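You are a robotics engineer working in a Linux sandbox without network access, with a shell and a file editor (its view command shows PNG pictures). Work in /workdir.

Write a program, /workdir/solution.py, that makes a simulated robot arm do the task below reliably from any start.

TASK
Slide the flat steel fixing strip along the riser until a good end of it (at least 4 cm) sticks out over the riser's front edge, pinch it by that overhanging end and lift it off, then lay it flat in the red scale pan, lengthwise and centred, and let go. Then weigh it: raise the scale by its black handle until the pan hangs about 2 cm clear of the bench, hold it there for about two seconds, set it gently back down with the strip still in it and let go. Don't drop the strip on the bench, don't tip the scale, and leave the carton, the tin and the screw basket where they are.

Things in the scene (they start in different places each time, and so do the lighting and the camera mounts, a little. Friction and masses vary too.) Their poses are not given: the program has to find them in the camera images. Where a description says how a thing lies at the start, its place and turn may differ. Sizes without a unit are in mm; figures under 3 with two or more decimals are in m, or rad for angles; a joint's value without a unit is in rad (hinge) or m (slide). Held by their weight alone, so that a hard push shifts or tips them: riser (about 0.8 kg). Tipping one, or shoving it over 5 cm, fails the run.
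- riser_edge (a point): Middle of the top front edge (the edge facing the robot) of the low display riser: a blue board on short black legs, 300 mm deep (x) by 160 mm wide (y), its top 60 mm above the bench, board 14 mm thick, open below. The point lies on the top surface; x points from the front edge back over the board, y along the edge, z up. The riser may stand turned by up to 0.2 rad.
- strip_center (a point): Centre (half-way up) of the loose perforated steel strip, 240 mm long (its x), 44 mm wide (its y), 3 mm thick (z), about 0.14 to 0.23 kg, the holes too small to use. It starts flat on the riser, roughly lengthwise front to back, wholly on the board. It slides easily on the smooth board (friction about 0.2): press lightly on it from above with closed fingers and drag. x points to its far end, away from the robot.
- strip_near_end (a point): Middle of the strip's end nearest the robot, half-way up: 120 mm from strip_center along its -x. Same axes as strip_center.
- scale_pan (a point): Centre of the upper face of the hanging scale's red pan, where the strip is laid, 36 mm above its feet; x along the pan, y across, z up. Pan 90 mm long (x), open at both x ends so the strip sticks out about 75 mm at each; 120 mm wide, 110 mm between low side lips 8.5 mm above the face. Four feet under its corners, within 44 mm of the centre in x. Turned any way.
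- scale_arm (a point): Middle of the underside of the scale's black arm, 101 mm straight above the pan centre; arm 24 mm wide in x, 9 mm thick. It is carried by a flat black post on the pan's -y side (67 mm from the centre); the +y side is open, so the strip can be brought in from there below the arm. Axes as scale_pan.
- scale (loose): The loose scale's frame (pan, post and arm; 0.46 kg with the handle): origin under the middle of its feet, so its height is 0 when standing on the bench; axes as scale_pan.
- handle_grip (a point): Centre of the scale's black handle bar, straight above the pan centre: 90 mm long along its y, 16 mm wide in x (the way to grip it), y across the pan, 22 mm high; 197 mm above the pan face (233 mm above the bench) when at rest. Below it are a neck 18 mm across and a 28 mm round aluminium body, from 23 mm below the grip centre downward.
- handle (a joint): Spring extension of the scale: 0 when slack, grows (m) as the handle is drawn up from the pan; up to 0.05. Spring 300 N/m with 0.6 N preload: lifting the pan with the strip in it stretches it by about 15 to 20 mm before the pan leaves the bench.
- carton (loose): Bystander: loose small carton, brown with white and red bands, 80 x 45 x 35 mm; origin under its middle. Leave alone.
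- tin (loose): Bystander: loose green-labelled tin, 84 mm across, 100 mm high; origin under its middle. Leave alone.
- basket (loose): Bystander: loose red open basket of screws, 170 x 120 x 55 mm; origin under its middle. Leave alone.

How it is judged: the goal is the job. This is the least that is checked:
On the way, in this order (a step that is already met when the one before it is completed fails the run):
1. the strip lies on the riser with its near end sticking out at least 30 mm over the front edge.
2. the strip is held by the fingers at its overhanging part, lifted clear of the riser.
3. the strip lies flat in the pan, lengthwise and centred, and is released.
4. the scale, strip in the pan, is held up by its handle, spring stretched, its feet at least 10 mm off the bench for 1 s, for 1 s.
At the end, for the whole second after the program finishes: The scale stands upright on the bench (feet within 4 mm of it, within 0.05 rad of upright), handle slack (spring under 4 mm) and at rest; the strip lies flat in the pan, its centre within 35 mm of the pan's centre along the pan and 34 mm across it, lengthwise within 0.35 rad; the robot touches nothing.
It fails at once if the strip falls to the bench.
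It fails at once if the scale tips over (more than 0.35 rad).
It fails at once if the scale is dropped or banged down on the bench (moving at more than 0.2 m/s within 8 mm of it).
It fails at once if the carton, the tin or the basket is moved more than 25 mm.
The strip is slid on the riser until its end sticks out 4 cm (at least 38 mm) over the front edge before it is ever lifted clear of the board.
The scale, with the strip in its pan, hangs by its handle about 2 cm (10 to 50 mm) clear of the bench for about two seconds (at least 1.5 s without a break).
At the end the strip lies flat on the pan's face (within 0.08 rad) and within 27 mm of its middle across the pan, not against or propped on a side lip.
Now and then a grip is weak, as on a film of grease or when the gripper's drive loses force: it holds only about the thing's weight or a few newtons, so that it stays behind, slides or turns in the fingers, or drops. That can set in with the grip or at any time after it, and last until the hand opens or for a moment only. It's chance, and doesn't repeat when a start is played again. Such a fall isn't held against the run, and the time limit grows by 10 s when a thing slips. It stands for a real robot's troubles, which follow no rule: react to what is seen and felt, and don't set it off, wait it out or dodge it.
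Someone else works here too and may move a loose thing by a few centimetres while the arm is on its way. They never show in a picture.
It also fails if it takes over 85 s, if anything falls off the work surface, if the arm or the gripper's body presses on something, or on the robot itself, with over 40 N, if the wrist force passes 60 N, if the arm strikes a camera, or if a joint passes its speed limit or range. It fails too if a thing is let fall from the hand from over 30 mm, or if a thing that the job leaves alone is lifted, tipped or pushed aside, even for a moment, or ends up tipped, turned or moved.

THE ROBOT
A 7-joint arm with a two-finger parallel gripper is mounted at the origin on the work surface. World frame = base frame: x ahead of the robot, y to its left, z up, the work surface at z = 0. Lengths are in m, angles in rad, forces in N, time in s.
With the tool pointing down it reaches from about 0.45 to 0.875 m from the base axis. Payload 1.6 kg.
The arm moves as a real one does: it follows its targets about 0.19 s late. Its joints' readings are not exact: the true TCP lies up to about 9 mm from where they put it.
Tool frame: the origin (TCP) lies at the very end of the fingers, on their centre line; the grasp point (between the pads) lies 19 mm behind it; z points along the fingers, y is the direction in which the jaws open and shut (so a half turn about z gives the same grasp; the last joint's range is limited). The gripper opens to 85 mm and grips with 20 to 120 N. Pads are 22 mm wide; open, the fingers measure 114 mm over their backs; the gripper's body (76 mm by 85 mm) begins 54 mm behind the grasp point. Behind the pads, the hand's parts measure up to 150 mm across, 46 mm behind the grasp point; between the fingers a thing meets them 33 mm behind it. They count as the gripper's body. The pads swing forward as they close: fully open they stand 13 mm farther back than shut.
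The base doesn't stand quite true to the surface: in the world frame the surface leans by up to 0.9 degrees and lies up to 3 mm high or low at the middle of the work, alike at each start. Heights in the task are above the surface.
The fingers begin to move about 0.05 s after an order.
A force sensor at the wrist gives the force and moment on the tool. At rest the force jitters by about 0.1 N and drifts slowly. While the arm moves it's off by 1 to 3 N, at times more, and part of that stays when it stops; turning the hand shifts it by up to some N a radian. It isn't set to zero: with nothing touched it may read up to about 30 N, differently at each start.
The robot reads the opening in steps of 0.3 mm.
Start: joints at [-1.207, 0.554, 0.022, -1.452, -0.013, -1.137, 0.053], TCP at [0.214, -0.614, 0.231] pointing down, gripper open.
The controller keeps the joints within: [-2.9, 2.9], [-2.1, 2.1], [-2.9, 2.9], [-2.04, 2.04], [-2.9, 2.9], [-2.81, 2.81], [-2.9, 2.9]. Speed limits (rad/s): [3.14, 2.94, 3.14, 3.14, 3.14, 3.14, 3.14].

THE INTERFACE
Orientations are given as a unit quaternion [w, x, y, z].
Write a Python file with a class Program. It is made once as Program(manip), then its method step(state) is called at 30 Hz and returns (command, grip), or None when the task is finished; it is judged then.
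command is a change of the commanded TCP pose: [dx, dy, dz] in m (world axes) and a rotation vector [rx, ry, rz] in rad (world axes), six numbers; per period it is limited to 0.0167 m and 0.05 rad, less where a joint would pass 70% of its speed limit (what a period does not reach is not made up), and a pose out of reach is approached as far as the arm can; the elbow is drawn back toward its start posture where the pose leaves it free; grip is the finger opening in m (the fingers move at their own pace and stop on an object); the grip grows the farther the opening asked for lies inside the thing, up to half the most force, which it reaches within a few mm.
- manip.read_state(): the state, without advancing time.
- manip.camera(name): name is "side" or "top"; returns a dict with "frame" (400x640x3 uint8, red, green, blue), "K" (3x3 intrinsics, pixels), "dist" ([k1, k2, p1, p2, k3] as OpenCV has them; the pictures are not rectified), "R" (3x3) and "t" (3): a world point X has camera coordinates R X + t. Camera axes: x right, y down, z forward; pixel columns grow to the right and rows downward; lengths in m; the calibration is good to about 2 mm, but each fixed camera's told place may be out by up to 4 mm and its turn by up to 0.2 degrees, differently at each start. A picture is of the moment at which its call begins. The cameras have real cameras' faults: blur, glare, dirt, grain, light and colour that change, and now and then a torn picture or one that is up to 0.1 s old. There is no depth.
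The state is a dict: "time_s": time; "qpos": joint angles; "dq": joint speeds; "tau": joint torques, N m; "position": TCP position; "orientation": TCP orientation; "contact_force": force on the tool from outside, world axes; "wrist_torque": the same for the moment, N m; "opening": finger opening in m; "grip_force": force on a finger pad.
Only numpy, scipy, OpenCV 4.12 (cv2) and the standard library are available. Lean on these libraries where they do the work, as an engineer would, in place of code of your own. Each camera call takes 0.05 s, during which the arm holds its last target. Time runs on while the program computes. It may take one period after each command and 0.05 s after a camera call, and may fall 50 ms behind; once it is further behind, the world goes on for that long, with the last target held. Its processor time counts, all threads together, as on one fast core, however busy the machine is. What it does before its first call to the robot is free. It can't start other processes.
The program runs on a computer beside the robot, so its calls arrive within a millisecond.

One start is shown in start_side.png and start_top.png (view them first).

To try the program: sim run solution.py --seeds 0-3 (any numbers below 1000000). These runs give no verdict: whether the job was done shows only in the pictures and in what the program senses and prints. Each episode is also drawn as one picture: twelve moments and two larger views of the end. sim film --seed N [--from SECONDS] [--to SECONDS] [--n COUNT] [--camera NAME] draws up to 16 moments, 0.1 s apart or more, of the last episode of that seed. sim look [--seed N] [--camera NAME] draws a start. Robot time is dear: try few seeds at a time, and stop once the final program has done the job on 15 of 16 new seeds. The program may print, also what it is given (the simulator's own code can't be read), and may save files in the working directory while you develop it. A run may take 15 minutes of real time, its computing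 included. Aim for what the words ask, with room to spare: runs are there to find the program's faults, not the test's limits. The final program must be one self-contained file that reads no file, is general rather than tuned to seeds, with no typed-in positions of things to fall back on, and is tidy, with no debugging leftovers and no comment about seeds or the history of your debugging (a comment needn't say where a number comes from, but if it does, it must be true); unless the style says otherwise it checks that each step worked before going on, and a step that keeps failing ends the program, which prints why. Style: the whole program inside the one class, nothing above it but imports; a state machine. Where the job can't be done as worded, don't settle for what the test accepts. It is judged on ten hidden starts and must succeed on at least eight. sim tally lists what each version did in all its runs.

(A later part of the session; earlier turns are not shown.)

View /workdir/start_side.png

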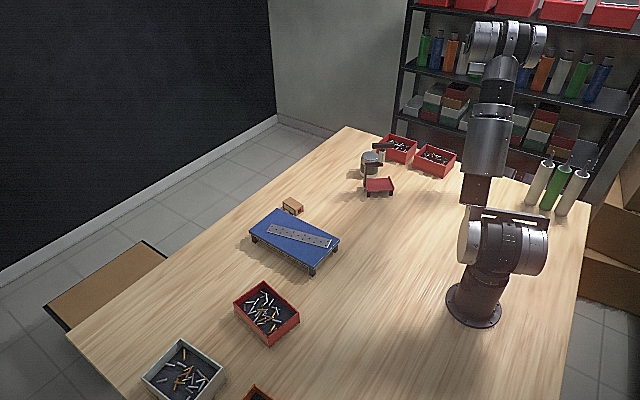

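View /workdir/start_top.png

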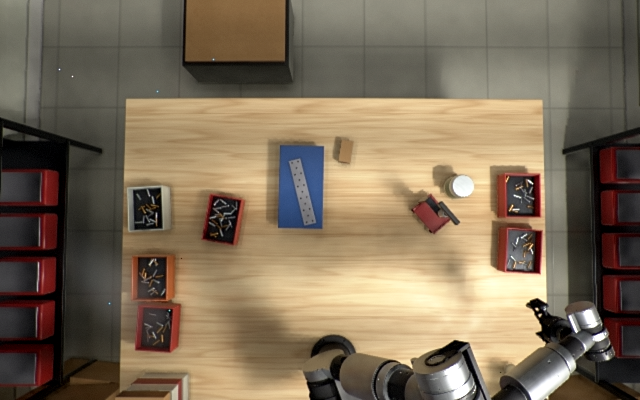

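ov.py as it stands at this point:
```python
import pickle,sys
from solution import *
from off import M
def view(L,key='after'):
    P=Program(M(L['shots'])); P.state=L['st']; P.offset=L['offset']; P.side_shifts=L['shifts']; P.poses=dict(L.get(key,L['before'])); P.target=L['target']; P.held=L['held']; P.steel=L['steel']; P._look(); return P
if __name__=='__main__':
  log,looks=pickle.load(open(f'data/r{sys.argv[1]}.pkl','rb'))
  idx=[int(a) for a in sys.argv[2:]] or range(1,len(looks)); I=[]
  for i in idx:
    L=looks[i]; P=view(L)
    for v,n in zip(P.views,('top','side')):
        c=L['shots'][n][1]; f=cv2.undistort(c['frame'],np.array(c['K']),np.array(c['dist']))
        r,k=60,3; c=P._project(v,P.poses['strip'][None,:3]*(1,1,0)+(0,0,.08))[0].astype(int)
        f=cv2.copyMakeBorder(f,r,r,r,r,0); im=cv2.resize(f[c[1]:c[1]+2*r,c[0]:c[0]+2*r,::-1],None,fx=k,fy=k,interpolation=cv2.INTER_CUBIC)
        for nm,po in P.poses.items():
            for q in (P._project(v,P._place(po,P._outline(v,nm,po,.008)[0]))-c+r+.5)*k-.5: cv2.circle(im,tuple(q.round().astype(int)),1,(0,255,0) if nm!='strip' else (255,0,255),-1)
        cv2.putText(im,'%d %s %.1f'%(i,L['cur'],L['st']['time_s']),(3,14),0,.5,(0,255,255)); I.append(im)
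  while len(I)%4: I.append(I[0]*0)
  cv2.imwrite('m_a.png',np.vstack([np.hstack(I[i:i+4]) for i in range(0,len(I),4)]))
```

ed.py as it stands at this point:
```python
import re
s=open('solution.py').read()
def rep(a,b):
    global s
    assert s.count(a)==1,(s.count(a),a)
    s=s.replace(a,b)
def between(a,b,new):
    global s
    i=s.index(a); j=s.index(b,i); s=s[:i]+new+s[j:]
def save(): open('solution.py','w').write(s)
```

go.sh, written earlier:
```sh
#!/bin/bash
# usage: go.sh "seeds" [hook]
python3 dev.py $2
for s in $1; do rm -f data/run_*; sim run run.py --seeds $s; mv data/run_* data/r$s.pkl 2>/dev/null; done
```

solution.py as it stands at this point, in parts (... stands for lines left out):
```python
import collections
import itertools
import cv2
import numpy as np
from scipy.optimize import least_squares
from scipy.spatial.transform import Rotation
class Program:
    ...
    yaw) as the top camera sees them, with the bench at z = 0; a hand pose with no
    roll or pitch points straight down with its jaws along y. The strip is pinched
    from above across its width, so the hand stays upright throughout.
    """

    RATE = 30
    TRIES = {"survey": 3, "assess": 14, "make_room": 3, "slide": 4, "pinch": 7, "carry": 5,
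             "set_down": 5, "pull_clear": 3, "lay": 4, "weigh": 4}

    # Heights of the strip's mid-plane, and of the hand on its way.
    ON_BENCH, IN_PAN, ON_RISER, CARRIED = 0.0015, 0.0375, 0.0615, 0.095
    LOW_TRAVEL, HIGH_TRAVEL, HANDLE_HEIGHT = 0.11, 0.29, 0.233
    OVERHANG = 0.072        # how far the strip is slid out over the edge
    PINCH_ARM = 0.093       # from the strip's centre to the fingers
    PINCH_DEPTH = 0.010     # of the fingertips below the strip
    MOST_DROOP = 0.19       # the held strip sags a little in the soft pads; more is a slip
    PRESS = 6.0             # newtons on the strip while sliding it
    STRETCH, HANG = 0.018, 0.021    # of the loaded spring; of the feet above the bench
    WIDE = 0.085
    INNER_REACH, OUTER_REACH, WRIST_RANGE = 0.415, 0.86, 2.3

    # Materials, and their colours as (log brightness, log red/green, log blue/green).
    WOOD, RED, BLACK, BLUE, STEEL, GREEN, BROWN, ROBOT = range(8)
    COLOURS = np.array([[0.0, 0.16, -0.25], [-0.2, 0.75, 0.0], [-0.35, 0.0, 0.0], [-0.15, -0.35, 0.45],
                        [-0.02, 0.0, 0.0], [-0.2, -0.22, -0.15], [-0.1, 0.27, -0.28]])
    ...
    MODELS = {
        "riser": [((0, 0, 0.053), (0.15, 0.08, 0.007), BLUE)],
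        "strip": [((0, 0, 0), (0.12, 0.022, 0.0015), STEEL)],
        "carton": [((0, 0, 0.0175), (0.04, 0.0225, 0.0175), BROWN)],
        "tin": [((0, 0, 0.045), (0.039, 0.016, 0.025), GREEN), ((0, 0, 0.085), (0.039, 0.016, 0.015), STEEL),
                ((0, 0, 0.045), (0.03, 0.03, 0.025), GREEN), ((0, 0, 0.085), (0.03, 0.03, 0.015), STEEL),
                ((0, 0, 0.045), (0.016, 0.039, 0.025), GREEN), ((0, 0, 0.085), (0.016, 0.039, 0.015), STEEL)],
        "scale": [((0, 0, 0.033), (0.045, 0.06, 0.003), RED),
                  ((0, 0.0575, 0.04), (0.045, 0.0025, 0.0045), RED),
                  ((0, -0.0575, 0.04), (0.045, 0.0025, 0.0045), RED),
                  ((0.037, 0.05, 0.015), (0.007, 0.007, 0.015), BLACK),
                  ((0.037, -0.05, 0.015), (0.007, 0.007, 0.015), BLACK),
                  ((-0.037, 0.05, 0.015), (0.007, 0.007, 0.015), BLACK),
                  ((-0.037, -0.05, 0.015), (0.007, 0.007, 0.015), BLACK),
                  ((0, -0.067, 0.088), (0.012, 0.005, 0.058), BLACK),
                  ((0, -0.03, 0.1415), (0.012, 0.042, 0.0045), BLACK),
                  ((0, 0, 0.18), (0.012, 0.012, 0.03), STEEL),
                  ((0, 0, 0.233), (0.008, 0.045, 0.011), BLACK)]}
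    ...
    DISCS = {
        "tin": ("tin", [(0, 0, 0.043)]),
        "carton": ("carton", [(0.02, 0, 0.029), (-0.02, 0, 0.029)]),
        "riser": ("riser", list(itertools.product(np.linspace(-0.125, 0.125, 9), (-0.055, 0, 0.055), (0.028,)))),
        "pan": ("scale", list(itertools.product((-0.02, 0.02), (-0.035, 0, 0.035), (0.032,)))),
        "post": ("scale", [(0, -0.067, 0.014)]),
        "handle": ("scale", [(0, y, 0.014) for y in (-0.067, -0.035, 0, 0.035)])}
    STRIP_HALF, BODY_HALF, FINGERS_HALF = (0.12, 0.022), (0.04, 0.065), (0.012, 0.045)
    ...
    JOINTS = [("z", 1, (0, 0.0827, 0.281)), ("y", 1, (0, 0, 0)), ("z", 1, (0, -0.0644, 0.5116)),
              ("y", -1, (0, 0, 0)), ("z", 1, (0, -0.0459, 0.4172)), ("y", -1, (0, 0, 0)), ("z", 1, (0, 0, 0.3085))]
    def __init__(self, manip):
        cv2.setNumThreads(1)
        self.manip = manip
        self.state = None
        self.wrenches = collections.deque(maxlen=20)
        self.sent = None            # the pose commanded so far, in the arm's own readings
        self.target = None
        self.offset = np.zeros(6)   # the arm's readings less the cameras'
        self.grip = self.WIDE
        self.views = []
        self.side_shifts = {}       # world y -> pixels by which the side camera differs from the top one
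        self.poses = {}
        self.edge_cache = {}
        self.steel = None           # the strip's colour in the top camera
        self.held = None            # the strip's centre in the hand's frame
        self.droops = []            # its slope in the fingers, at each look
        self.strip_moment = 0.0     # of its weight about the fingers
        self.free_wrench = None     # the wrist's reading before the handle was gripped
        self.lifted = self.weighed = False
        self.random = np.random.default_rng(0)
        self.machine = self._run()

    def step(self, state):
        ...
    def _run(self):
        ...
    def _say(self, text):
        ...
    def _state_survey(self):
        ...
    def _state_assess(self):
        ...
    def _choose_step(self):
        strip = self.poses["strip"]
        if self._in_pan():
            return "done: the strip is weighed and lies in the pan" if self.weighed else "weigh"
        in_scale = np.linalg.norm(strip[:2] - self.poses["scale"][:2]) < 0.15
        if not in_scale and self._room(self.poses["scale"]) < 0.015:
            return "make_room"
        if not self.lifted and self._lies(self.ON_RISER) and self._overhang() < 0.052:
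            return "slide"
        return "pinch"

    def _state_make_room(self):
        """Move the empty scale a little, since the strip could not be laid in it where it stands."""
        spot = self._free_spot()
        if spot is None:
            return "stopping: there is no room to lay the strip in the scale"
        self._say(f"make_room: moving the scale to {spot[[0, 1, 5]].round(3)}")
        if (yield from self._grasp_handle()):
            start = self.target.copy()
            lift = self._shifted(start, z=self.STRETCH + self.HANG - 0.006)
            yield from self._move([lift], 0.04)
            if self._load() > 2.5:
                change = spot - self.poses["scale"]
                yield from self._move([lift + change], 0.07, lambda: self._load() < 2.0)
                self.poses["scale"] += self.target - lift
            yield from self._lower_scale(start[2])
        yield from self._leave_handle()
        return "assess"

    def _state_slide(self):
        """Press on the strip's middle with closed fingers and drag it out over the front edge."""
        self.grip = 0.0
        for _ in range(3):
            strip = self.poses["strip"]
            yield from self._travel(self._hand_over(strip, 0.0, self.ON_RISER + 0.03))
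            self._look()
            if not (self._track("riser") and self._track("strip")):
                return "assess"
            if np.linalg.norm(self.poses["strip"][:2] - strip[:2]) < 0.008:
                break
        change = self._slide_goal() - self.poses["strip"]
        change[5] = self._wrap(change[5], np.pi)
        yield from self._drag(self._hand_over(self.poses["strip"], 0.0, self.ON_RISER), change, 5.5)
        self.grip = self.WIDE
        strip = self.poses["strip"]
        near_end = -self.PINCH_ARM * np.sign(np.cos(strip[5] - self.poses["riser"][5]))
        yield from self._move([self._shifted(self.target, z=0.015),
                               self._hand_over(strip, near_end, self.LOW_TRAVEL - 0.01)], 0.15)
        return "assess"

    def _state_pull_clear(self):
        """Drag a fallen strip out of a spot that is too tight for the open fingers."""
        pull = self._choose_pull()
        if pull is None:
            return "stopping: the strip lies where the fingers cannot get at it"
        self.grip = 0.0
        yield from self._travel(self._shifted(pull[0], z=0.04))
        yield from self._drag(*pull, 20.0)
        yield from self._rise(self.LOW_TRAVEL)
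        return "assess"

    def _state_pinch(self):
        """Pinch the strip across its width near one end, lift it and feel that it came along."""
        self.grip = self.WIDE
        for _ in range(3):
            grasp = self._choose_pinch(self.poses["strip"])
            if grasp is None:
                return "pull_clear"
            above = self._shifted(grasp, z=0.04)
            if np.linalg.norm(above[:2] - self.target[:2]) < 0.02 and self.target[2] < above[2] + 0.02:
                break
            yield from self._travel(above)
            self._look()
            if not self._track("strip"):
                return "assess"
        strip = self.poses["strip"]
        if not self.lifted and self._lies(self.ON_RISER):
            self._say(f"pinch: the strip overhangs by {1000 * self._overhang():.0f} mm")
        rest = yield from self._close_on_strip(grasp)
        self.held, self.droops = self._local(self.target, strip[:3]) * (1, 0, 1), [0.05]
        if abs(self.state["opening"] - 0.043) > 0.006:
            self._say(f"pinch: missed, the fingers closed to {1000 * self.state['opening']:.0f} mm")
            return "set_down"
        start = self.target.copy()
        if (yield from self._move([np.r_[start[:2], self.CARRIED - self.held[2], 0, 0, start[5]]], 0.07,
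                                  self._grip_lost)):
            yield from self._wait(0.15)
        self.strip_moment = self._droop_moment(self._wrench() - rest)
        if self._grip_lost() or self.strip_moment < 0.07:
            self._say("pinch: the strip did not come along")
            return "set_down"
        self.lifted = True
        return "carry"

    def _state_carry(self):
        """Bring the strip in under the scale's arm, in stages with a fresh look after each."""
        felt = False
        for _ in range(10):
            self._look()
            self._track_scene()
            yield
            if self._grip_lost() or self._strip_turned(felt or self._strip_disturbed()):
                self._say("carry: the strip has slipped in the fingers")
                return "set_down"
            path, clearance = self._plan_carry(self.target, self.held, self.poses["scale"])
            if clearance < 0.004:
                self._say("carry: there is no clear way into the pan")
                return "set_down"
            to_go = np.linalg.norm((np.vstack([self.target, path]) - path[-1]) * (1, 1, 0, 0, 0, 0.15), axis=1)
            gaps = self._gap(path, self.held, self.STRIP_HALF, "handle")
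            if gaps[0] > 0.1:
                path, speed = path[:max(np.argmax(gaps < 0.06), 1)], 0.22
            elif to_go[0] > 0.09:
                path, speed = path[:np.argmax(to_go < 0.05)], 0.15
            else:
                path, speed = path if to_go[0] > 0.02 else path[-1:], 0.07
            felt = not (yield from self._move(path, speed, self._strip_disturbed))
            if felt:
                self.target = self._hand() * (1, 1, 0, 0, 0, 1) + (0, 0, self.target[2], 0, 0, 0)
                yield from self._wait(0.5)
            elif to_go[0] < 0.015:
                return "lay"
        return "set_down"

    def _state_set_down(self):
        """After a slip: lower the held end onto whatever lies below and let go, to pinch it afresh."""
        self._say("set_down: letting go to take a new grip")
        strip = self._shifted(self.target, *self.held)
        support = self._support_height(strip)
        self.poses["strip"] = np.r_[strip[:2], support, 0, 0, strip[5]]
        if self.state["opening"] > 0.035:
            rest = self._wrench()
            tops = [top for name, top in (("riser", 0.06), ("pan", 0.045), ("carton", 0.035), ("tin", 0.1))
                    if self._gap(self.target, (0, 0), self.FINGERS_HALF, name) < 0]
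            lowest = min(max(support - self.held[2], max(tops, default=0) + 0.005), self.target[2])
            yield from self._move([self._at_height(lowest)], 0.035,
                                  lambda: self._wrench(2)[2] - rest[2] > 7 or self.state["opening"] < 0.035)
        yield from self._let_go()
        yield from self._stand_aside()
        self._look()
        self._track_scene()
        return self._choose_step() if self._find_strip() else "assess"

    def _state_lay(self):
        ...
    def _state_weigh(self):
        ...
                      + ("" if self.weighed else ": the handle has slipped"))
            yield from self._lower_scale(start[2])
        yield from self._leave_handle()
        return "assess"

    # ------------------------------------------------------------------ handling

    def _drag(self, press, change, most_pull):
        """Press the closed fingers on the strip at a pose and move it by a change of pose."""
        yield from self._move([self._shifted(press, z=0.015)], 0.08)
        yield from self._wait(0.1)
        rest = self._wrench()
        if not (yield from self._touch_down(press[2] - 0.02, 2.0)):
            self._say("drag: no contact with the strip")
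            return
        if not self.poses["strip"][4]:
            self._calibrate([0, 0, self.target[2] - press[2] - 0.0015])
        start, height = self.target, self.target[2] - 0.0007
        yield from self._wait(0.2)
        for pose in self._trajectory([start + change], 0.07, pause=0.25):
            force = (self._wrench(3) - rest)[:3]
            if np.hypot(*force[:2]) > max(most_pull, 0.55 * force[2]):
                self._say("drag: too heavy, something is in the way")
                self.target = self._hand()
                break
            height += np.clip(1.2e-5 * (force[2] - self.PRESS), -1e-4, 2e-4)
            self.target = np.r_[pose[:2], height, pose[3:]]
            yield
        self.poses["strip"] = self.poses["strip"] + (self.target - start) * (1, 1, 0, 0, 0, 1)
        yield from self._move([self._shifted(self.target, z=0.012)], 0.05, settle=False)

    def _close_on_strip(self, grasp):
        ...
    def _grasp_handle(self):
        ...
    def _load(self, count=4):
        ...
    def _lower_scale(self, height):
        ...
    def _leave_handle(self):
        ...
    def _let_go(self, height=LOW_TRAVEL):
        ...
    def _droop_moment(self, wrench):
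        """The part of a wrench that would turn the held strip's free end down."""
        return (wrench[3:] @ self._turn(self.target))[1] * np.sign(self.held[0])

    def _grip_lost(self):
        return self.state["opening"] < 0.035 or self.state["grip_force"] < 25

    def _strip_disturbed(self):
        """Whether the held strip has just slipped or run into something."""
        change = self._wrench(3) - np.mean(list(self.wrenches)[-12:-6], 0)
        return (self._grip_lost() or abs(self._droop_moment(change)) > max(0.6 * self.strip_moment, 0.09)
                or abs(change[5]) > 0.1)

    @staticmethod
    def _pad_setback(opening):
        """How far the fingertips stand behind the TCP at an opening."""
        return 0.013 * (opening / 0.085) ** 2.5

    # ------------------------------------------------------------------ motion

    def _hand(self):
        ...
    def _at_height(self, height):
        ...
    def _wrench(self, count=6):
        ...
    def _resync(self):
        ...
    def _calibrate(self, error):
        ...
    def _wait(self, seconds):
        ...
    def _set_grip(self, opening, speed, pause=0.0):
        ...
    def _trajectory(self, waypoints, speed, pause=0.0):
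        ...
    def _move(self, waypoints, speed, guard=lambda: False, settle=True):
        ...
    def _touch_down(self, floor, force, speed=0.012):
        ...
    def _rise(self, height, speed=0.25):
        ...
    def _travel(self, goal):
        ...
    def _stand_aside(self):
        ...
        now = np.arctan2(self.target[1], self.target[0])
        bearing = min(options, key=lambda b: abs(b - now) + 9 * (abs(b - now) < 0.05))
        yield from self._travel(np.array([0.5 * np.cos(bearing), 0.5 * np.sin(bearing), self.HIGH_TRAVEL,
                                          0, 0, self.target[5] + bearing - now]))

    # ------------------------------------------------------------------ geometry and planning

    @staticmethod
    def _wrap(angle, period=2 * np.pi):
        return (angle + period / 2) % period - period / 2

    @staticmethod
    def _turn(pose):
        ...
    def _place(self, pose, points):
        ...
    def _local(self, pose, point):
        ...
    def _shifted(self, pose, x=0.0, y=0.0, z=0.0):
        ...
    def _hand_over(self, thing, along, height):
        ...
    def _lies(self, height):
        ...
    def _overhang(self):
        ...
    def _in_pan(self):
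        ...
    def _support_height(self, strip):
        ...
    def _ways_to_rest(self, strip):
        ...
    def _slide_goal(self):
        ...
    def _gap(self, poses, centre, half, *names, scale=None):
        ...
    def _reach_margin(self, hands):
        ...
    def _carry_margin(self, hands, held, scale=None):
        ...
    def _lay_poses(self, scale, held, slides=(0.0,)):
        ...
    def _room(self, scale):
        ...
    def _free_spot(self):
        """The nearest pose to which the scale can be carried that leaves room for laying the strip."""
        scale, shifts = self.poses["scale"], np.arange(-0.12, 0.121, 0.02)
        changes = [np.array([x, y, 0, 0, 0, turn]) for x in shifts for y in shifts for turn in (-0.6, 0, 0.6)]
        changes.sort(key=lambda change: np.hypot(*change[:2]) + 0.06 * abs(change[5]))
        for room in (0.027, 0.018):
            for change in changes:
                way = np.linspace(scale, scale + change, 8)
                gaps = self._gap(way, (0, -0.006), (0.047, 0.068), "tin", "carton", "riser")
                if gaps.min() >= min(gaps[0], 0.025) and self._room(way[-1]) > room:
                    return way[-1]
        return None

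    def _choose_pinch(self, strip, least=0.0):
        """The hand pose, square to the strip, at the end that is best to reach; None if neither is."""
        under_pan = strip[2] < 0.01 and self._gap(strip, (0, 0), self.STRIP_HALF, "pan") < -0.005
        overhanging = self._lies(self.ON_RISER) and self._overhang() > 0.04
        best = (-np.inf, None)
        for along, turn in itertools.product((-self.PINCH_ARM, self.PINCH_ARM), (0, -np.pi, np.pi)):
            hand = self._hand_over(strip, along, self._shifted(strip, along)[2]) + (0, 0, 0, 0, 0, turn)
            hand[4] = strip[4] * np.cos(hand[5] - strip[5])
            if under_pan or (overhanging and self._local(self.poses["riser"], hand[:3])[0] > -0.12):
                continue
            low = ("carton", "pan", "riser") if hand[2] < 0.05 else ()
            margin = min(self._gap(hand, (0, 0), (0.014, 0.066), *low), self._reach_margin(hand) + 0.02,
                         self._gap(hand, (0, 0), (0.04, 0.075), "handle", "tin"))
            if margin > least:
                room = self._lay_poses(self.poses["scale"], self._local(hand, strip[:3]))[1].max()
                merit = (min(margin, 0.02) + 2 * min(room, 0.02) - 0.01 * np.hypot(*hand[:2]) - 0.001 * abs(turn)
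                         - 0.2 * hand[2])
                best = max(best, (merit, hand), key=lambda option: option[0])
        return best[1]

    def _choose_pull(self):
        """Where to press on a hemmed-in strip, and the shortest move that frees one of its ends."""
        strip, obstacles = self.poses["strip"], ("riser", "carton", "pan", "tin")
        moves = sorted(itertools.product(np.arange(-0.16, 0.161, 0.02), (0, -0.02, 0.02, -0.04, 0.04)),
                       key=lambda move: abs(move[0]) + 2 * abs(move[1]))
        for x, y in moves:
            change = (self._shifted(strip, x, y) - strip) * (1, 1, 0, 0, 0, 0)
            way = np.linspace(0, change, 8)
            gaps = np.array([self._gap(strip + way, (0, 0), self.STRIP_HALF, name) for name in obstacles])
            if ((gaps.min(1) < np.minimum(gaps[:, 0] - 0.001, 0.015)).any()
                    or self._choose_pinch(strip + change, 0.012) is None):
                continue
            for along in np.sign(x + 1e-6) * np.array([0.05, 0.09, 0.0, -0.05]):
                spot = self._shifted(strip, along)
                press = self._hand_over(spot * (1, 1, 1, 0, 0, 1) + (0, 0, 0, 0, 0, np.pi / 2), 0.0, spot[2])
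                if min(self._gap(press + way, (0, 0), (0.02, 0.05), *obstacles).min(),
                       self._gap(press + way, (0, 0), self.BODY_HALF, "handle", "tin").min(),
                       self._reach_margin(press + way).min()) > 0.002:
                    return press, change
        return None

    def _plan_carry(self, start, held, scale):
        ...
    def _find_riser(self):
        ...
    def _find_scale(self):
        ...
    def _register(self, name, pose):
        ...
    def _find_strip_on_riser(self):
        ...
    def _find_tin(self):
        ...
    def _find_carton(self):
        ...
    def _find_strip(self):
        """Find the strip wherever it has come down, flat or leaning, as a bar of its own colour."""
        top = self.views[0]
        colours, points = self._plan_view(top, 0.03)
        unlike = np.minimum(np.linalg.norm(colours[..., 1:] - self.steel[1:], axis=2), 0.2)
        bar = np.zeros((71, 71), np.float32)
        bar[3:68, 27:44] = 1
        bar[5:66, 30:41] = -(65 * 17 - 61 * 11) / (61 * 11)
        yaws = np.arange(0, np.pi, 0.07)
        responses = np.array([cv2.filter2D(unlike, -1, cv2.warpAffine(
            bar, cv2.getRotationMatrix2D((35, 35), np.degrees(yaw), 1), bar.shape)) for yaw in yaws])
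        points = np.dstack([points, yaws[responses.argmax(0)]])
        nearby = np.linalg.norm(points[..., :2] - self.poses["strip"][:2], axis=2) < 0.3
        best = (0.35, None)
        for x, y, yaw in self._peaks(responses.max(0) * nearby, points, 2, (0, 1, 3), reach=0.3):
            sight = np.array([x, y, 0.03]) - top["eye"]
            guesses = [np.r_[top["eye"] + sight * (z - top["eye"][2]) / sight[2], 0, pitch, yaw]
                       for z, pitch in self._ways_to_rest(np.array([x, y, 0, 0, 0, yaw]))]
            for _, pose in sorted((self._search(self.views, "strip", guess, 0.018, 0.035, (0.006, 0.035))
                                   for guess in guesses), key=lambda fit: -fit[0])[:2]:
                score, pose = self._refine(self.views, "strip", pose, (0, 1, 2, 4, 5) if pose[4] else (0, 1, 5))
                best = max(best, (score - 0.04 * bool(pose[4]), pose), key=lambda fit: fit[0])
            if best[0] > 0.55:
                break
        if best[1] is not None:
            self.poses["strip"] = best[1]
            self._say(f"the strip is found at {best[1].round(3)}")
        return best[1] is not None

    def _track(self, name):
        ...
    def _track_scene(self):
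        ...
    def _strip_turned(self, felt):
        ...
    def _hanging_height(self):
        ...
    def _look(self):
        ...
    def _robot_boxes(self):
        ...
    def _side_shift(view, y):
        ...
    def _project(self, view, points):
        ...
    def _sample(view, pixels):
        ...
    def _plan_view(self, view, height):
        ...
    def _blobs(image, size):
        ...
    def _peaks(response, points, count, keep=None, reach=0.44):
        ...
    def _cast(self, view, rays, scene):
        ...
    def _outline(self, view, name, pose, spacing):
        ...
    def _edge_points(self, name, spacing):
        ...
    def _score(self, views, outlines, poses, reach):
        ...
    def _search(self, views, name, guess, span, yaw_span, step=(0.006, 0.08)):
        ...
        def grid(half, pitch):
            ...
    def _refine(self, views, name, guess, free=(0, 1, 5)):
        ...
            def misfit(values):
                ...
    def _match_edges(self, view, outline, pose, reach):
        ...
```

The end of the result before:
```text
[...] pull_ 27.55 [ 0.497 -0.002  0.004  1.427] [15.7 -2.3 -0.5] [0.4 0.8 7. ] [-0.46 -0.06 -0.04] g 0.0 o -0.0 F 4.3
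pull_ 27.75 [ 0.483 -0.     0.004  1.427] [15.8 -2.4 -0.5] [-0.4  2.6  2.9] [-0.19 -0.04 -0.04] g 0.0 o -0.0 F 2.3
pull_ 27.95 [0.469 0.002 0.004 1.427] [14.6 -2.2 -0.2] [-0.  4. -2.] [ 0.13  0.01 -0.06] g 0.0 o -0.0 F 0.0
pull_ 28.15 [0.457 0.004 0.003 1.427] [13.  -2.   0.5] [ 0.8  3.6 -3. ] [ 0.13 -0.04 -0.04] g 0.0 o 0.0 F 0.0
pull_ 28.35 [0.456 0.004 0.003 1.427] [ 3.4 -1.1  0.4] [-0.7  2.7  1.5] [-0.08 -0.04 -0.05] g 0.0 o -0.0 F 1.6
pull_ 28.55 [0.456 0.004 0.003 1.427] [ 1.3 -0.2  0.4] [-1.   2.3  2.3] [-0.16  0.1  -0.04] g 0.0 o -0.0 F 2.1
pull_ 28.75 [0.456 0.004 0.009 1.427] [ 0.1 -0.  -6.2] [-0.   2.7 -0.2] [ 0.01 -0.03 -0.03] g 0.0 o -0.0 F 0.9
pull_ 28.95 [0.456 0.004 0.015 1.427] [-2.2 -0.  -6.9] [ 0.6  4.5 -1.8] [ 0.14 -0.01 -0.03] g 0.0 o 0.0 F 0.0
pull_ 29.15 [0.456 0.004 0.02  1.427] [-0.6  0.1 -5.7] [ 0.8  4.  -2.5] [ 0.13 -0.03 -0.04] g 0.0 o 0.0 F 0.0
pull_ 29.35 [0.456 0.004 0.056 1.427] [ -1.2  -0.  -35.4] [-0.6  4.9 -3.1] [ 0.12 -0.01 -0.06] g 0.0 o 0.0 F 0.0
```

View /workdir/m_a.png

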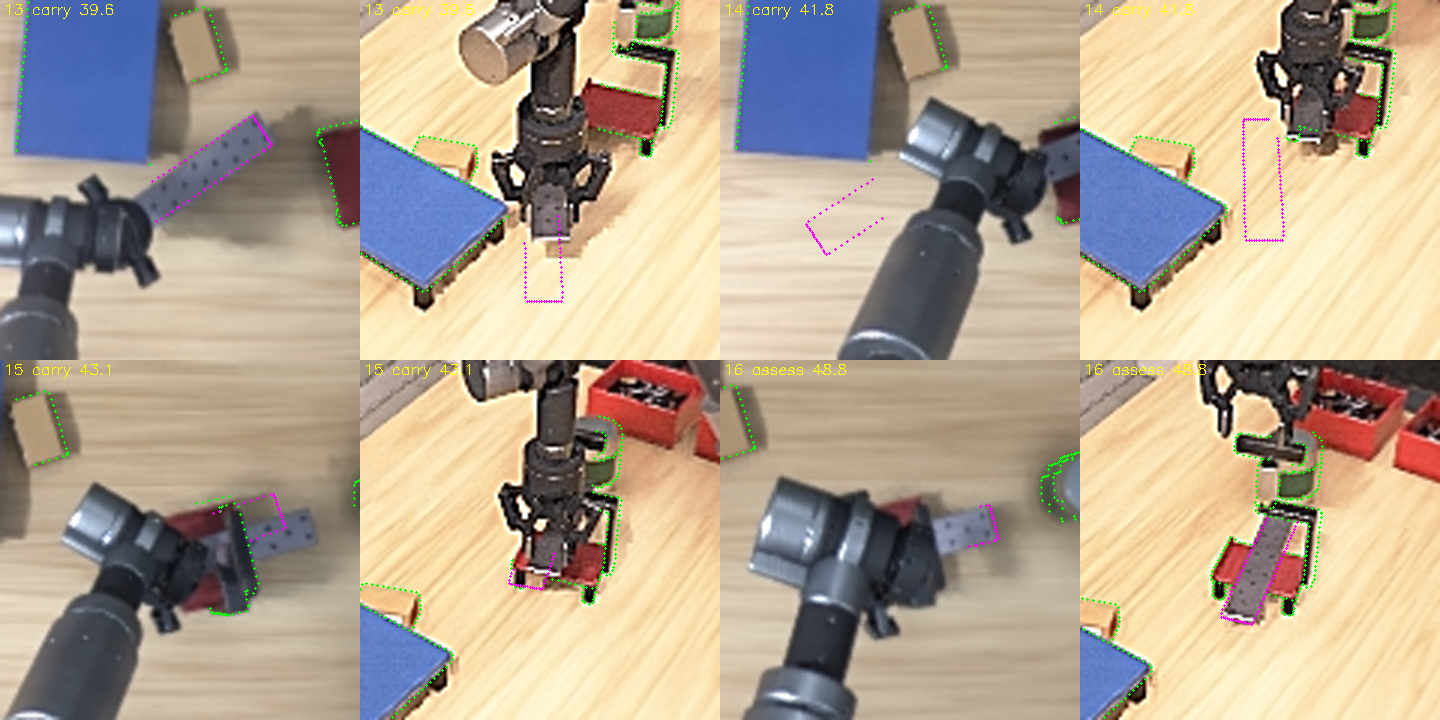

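```bash
cd /workdir; cat > yw.py <<'E'
import pickle,sys
from ov import *
for s in sys.argv[1:]:
    log,looks=pickle.load(open(f'data/r{s}.pkl','rb')); print(s)
    for L in looks[1:]:
        P=view(L); p=P.poses['scale']; n=[len(P._outline(v,'scale',p,.008)[0]) for v in P.views]
        print(L['cur'],p[[0,1,5]].round(4),n,[(round(float(x[0]),2),round(float(x[1][5]),3)) for x in (P._refine([v],'scale',p) for v in P.views)])
E
python3 yw.py 5 1 14
```

```text
5
slide [ 0.523 -0.231 -1.371] [128, 169] [(0.73, -1.392), (0.74, -1.368)]
assess [ 0.523 -0.231 -1.36 ] [125, 145] [(0.73, -1.384), (0.76, -1.367)]
pinch [ 0.523 -0.231 -1.36 ] [125, 150] [(0.74, -1.384), (0.75, -1.37)]
carry [ 0.523 -0.231 -1.367] [127, 147] [(0.75, -1.38), (0.75, -1.371)]
carry [ 0.525 -0.23  -1.37 ] [129, 99] [(0.69, -1.392), (0.72, -1.309)]
carry [ 0.524 -0.231 -1.371] [129, 101] [(0.71, -1.391), (0.75, -1.345)]
carry [ 0.524 -0.23  -1.356] [125, 117] [(0.73, -1.38), (0.73, -1.362)]
carry [ 0.524 -0.231 -1.361] [126, 118] [(0.74, -1.375), (0.73, -1.381)]
set_down [ 0.524 -0.231 -1.366] [126, 170] [(0.73, -1.381), (0.76, -1.376)]
pinch [ 0.524 -0.231 -1.366] [126, 97] [(0.73, -1.377), (0.72, -1.291)]
pinch [ 0.524 -0.231 -1.366] [116, 146] [(0.76, -1.379), (0.71, -1.364)]
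pinch [ 0.524 -0.231 -1.366] [126, 95] [(0.73, -1.371), (0.7, -1.294)]
carry [ 0.524 -0.231 -1.36 ] [126, 115] [(0.73, -1.387), (0.73, -1.363)]
carry [ 0.524 -0.229 -1.344] [98, 102] [(0.62, -1.343), (0.69, -1.386)]
carry [ 0.525 -0.23  -1.355] [53, 81] [(0.54, -1.366), (0.67, -1.28)]
assess [ 0.524 -0.232 -1.371] [0, 152] [(0.0, -1.371), (0.74, -1.372)]
weigh [ 0.524 -0.232 -1.367] [1, 155] [(0.17, -1.365), (0.72, -1.369)]
weigh [ 0.524 -0.232 -1.367] [0, 156] [(0.0, -1.367), (0.09, -1.266)]
assess [ 0.523 -0.233 -1.387] [1, 161] [(0.16, -1.386), (0.72, -1.391)]
1
slide [ 0.584 -0.259 -2.861] [116, 169] [(0.72, -2.862), (0.75, -2.85)]
assess [ 0.584 -0.258 -2.859] [116, 119] [(0.72, -2.866), (0.81, -2.846)]
carry [ 0.584 -0.258 -2.856] [116, 116] [(0.71, -2.861), (0.81, -2.846)]
carry [ 0.584 -0.257 -2.862] [116, 163] [(0.73, -2.878), (0.75, -2.847)]
carry [ 0.585 -0.26  -2.862] [48, 167] [(0.59, -2.879), (0.75, -2.863)]
assess [ 0.585 -0.26  -2.847] [61, 163] [(0.67, -2.85), (0.75, -2.843)]
weigh [ 0.586 -0.26  -2.846] [34, 163] [(0.57, -2.827), (0.76, -2.849)]
weigh [ 0.586 -0.26  -2.846] [40, 158] [(0.61, -2.81), (0.59, -2.85)]
assess [ 0.586 -0.26  -2.834] [44, 162] [(0.59, -2.826), (0.76, -2.833)]
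14
slide [ 0.683 -0.15   2.566] [127, 20] [(0.62, 2.57), (0.7, 2.669)]
assess [ 0.683 -0.15   2.568] [126, 153] [(0.61, 2.569), (0.63, 2.601)]
set_down [ 0.682 -0.15   2.572] [126, 125] [(0.62, 2.572), (0.58, 2.52)]
pinch [ 0.682 -0.15   2.572] [126, 153] [(0.62, 2.568), (0.62, 2.534)]
carry [ 0.683 -0.149  2.577] [126, 168] [(0.62, 2.568), (0.64, 2.592)]
carry [ 0.684 -0.149  2.567] [126, 12] [(0.62, 2.567), (0.58, 2.62)]
carry [ 0.682 -0.152  2.582] [42, 85] [(0.63, 2.584), (0.74, 2.542)]
assess [ 0.685 -0.148  2.61 ] [0, 150] [(0.0, 2.61), (0.66, 2.611)]
weigh [ 0.685 -0.148  2.616] [6, 154] [(0.38, 2.618), (0.63, 2.614)]
weigh [ 0.685 -0.148  2.616] [0, 155] [(0.0, 2.616), (0.18, 2.487)]
assess [ 0.685 -0.148  2.616] [0, 159] [(0.0, 2.616), (0.64, 2.617)]
```

```bash
cd /workdir; python3 - <<'E'
from ed import *
between("    def _state_carry","    def _state_set_down",'''    def _state_carry(self):
        """Bring the strip in under the scale's arm, in stages with a fresh look after each."""
        felt, tolerance = False, 1.0
        for _ in range(10):
            self.poses["strip"] = self._shifted(self.target, *self.held)
            self._look()
            self._track_scene()
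            yield
            if self._grip_lost() or self._strip_turned(felt or self._strip_disturbed(tolerance)):
                self._say("carry: the strip has slipped in the fingers")
                return "set_down"
            path, clearance = self._plan_carry(self.target, self.held, self.poses["scale"])
            if clearance < 0.004:
                self._say("carry: there is no clear way into the pan")
                return "take_back"
            to_go = np.linalg.norm((np.vstack([self.target, path]) - path[-1]) * (1, 1, 0, 0, 0, 0.15), axis=1)
            gaps = self._gap(path, self.held, self.STRIP_HALF, "handle")
            if gaps[0] > 0.1:
                path, speed = path[:max(np.argmax(gaps < 0.06), 1)], 0.2
            elif to_go[0] > 0.09:
                path, speed = path[:np.argmax(to_go < 0.05)], 0.15
            else:
                path, speed = path if to_go[0] > 0.02 else path[-1:], 0.07
            # The wrist's readings wander more the faster the arm goes.
            felt = not (yield from self._move(path, speed, lambda: self._strip_disturbed(tolerance * (0.8 + 3 * speed))))
            if felt:
                self.target = self._hand() * (1, 1, 0, 0, 0, 1) + (0, 0, self.target[2], 0, 0, 0)
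                tolerance *= 1.3
                yield from self._wait(0.5)
            elif to_go[0] < 0.015:
                return "lay"
            self.trail.extend(path[:np.linalg.norm(path - self.target, axis=1).argmin() + 1])
        return "take_back"

    def _state_take_back(self):
        """Return the strip the way it came, to leave the hand free for making room."""
        yield from self._move(self.trail[::-1], 0.15, self._grip_lost)
        self.least_room = 0.022
        return "set_down"

''')
rep('"set_down": 5, "pull_clear": 3,','"take_back": 2, "set_down": 5, "pull_clear": 3,')
rep("        self.lifted = True\n","        self.lifted, self.trail = True, [self.target.copy()]\n")
rep("        self.lifted = self.weighed = False\n","        self.trail = []             # the hand's poses since it lifted the strip\n        self.least_room = 0.018     # the clearance at the scale below which it is moved first\n        self.lifted = self.weighed = False\n")
between("    def _strip_disturbed","    @staticmethod",'''    def _strip_disturbed(self, tolerance=1.0):
        """Whether the held strip has just slipped or run into something."""
        change = (self._wrench(3) - np.mean(list(self.wrenches)[-12:-6], 0)) / tolerance
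        return (self._grip_lost() or abs(self._droop_moment(change)) > max(0.55 * self.strip_moment, 0.09)
                or abs(change[5]) > 0.1)

''')
rep("""        in_scale = np.linalg.norm(strip[:2] - self.poses["scale"][:2]) < 0.15
        if not in_scale and self._room(self.poses["scale"]) < 0.015:""","""        apart = self._lies(self.ON_RISER) or np.linalg.norm(strip[:2] - self.poses["scale"][:2]) > 0.25
        if apart and self._room(self.poses["scale"]) < self.least_room:""")
rep("""        if spot is None:
            return "stopping: there is no room to lay the strip in the scale"
""","""        if spot is None:
            self.least_room = 0.005
            if self._room(self.poses["scale"]) < self.least_room:
                return "stopping: there is no room to lay the strip in the scale"
            return self._choose_step()
""")
rep("for room in (0.027, 0.018):","for room in (0.027, 0.022):")
rep("""                         - 0.2 * hand[2])""","""                         - 0.2 * hand[2] + 0.02 * (np.linalg.norm((hand - self.target)[[0, 1, 5]]) < 0.1))""")
rep("self._choose_pinch(strip + change, 0.012)","self._choose_pinch(strip + change, 0.017)")
between("        start, height = self.target, self.target[2] - 0.0007","        self.poses[\"strip\"] = self.poses[\"strip\"] + (self",'''        start, height = self.target, self.target[2] - 0.0006
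        for pose in [start] * 8 + list(self._trajectory([start + change], 0.07, pause=0.25)):
            force = (self._wrench(3) - rest)[:3]
            if np.hypot(*force[:2]) > max(most_pull, 0.55 * force[2]):
                self._say("drag: too heavy, something is in the way")
                self.target = self._hand()
                break
            height += 8e-6 * np.clip(force[2] - pressure, -6, 6 if force[2] < 25 else 25)
            self.target = np.r_[pose[:2], height, pose[3:]]
            yield
''')
rep("def _drag(self, press, change, most_pull):","def _drag(self, press, change, pressure, most_pull):")
rep("change, 5.5)","change, 6.0, 5.5)"); rep("*pull, 20.0)","*pull, 11.0, 20.0)")
rep("self._touch_down(press[2] - 0.02, 2.0))","self._touch_down(press[2] - 0.02, 2.0, 0.011))")
rep("    PRESS = 6.0             # newtons on the strip while sliding it\n","")
rep("{best[1].round(3)}\")","{best[1].round(3).tolist()}\")")
rep("{spot[[0, 1, 5]].round(3)}","{spot[[0, 1, 5]].round(3).tolist()}")
save()
E
./go.sh "7 8 10 11 12 13" | grep -v -e '> ' -e drawn -e '1 run' -e printed
```

```text
seed 7: ran (43.31 s, 2.77 s of it while the program computed)
  peaks (forces smoothed over 0.04 s; joint_speed as a share of its limit): {'wrist_N': 10.01, 'joint_speed': 0.42}
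      7.1 s     calib [ 0.      0.     -0.0014]
     11.2 s     track scale True [ 0.003 -0.001  0.069]
     11.2 s     track strip True [ 0.003  0.002 -0.082]
     11.8 s  pinch: the strip overhangs by 68 mm
     15.8 s     held [ 0.0896 -0.      0.013 ] felt False turned False droop 0.054 offset [-0.     -0.     -0.0014]
     18.2 s     held [ 0.0955 -0.      0.013 ] felt False turned False droop 0.071 offset [-0.0051 -0.0013 -0.0014]
     20.8 s     held [ 0.0999 -0.      0.013 ] felt False turned False droop 0.057 offset [-0.0075  0.0005 -0.0014]
     22.2 s     held [ 0.1011 -0.      0.013 ] felt False turned False droop 0.078 offset [-0.0087  0.0014 -0.0014]
     25.5 s  lay: contact -3 mm from where it was expected
     25.5 s     calib [ 0.      0.     -0.0031]
     28.1 s     track scale True [-0.003  0.001 -0.066]
     28.7 s  the strip lies +1 mm along, +0 mm across, +0.11 rad in the pan
     30.6 s     track scale True [ 0.002 -0.004  0.016]
     33.7 s     calib [0.01   0.0113 0.    ]
     38.2 s  weigh: 6.5 N, feet 21 mm up
     41.4 s     track tin True [-0.005  0.006  0.   ]
     42.0 s  the strip lies +2 mm along, +5 mm across, +0.10 rad in the pan
     42.0 s  done: the strip is weighed and lies in the pan
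seed 8: ran (55.3 s, 2.57 s of it while the program computed)
  peaks (forces smoothed over 0.04 s; joint_speed as a share of its limit): {'wrist_N': 10.48, 'joint_speed': 0.42}; upsets: ['scale was moved 16 mm at 31.4 s']
      0.8 s  make_room: moving the scale to [0.46, -0.316, -1.979]
      6.5 s     calib [-0.0007  0.0034  0.    ]
     19.3 s     calib [ 0.      0.     -0.0013]
     23.1 s     track strip True [ 0.003 -0.     0.116]
     23.7 s  pinch: the strip overhangs by 79 mm
     27.8 s     held [ 0.0913 -0.      0.013 ] felt False turned False droop 0.053 offset [ 0.0004 -0.001  -0.0013]
     30.3 s     held [ 0.1021 -0.      0.013 ] felt False turned False droop 0.066 offset [ 0.0007 -0.0009 -0.0013]
     31.8 s     track scale True [ 0.006  0.011 -0.049]
     32.3 s     held [ 0.1022 -0.      0.013 ] felt False turned False droop 0.033 offset [-0.0046  0.0006 -0.0013]
     33.2 s     track scale True [ 0.006 -0.     0.057]
     33.7 s     held [ 0.1037 -0.      0.013 ] felt False turned False droop 0.037 offset [-0.0058  0.0013 -0.0013]
     37.0 s  lay: contact -3 mm from where it was expected
     37.0 s     calib [ 0.      0.     -0.0031]
     40.1 s  the strip lies -2 mm along, -0 mm across, -0.00 rad in the pan
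     45.7 s     calib [0.0024 0.0054 0.    ]
     49.6 s  weigh: 6.5 N, feet 24 mm up
     54.0 s  the strip lies -3 mm along, -1 mm across, +0.04 rad in the pan
     54.0 s  done: the strip is weighed and lies in the pan
seed 10: ran (63.75 s, 3.95 s of it while the program computed)
  peaks (forces smoothed over 0.04 s; joint_speed as a share of its limit): {'wrist_N': 10.52, 'joint_speed': 0.41}
      0.9 s  make_room: moving the scale to [0.515, -0.257, -1.949]
      7.8 s     calib [0.0039 0.0026 0.    ]
     14.5 s     track scale True [-0.005 -0.002 -0.009]
     19.6 s     calib [ 0.      0.     -0.0012]
     23.8 s     track scale True [-0.005  0.002  0.014]
     23.8 s     track tin True [-0.002 -0.004  0.   ]
     24.3 s  pinch: the strip overhangs by 71 mm
     26.9 s  pinch: the strip did not come along
     26.9 s  set_down: letting go to take a new grip
     29.8 s  the strip is found at [0.488, 0.267, 0.061, 0.0, 0.0, 2.988]
     32.1 s  pinch: the strip overhangs by 71 mm
     36.4 s     held [ 0.0922 -0.      0.013 ] felt False turned False droop 0.071 offset [ 0.004   0.0034 -0.0012]
     38.9 s     held [ 0.0854 -0.      0.013 ] felt False turned False droop 0.034 offset [-0.0004  0.0018 -0.0012]
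     41.0 s     held [ 0.0867 -0.      0.013 ] felt False turned False droop 0.034 offset [ 0.0009  0.0015 -0.0012]
     42.5 s     held [ 0.0869 -0.      0.013 ] felt False turned False droop 0.078 offset [ 0.0001  0.0019 -0.0012]
     45.6 s  lay: contact -4 mm from where it was expected
     45.6 s     calib [ 0.      0.     -0.0038]
     48.7 s  the strip lies -1 mm along, +2 mm across, -0.01 rad in the pan
     54.3 s     calib [0.0016 0.004  0.    ]
     58.1 s  weigh: 6.7 N, feet 22 mm up
     62.5 s  the strip lies +0 mm along, +3 mm across, +0.02 rad in the pan
     62.5 s  done: the strip is weighed and lies in the pan
seed 11: ran (42.56 s, 2.36 s of it while the program computed)
  peaks (forces smoothed over 0.04 s; joint_speed as a share of its limit): {'wrist_N': 10.14, 'joint_speed': 0.38}
      6.8 s     calib [ 0.      0.     -0.0026]
     10.6 s     track strip True [ 0.005 -0.001  0.022]
     11.1 s  pinch: the strip overhangs by 77 mm
     15.2 s     held [0.0958 0.     0.013 ] felt False turned False droop 0.108 offset [-0.0004 -0.0024 -0.0026]
     17.1 s     held [0.0987 0.     0.013 ] felt False turned False droop 0.125 offset [ 0.0035  0.0008 -0.0026]
     19.8 s     held [0.0997 0.     0.013 ] felt False turned False droop 0.100 offset [ 0.0048  0.0019 -0.0026]
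     21.2 s     held [0.0943 0.     0.013 ] felt False turned False droop 0.071 offset [ 0.0022 -0.0004 -0.0026]
     24.5 s  lay: contact -3 mm from where it was expected
     24.5 s     calib [ 0.      0.     -0.0035]
     27.0 s     track strip True [-0.002 -0.006  0.061]
     27.6 s  the strip lies -2 mm along, +10 mm across, +0.04 rad in the pan
     36.8 s  weigh: 6.5 N, feet 25 mm up
     41.3 s  the strip lies -4 mm along, +8 mm across, +0.03 rad in the pan
     41.3 s  done: the strip is weighed and lies in the pan
seed 12: ran (41.76 s, 1.82 s of it while the program computed)
  peaks (forces smoothed over 0.04 s; joint_speed as a share of its limit): {'wrist_N': 9.84, 'joint_speed': 0.38}
      6.8 s     calib [ 0.      0.     -0.0002]
     11.5 s  pinch: the strip overhangs by 72 mm
     15.4 s     held [ 0.0913 -0.      0.013 ] felt False turned False droop 0.052 offset [-0.0002 -0.0012 -0.0002]
     17.5 s     held [ 0.0906 -0.      0.013 ] felt False turned False droop 0.026 offset [ 0.0006 -0.0005 -0.0002]
     20.0 s     held [ 0.0896 -0.      0.013 ] felt False turned False droop 0.042 offset [ 0.0033  0.0035 -0.0002]
     21.4 s     held [ 0.0887 -0.      0.013 ] felt False turned False droop 0.044 offset [ 0.0034  0.0036 -0.0002]
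     24.5 s  lay: contact -4 mm from where it was expected
     24.5 s     calib [ 0.      0.     -0.0037]
     27.6 s  the strip lies -1 mm along, +0 mm across, -0.01 rad in the pan
     36.7 s  weigh: 5.9 N, feet 24 mm up
     40.5 s  the strip lies -2 mm along, +2 mm across, -0.01 rad in the pan
     40.5 s  done: the strip is weighed and lies in the pan
seed 13: ran (43.98 s, 2.18 s of it while the program computed)
  peaks (forces smoothed over 0.04 s; joint_speed as a share of its limit): {'wrist_N': 9.24, 'joint_speed': 0.41}; upsets: ['scale was moved 32 mm at 19.2 s']
      7.3 s     calib [ 0.      0.     -0.0006]
     11.2 s     track strip True [0.003 0.002 0.136]
     11.8 s  pinch: the strip overhangs by 74 mm
     15.8 s     held [0.0921 0.     0.013 ] felt False turned False droop 0.065 offset [ 0.     -0.0013 -0.0006]
     18.3 s     held [0.0941 0.     0.013 ] felt False turned False droop 0.025 offset [-0.0013 -0.002  -0.0006]
     20.2 s     track scale True [-0.016 -0.027  0.012]
     20.7 s     held [0.095 0.    0.013] felt False turned False droop 0.061 offset [-0.0026 -0.002  -0.0006]
     22.5 s     held [0.0985 0.     0.013 ] felt False turned False droop 0.091 offset [-0.0037 -0.0019 -0.0006]
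     25.8 s  lay: contact -4 mm from where it was expected
     25.8 s     calib [ 0.      0.     -0.0044]
     28.8 s  the strip lies +1 mm along, -0 mm across, +0.05 rad in the pan
     34.3 s     calib [0.0005 0.0077 0.    ]
     38.3 s  weigh: 7.1 N, feet 21 mm up
     42.2 s     track strip True [-0.     0.    -0.064]
     42.7 s  the strip lies +4 mm along, -0 mm across, +0.00 rad in the pan
     42.7 s  done: the strip is weighed and lies in the pan
```

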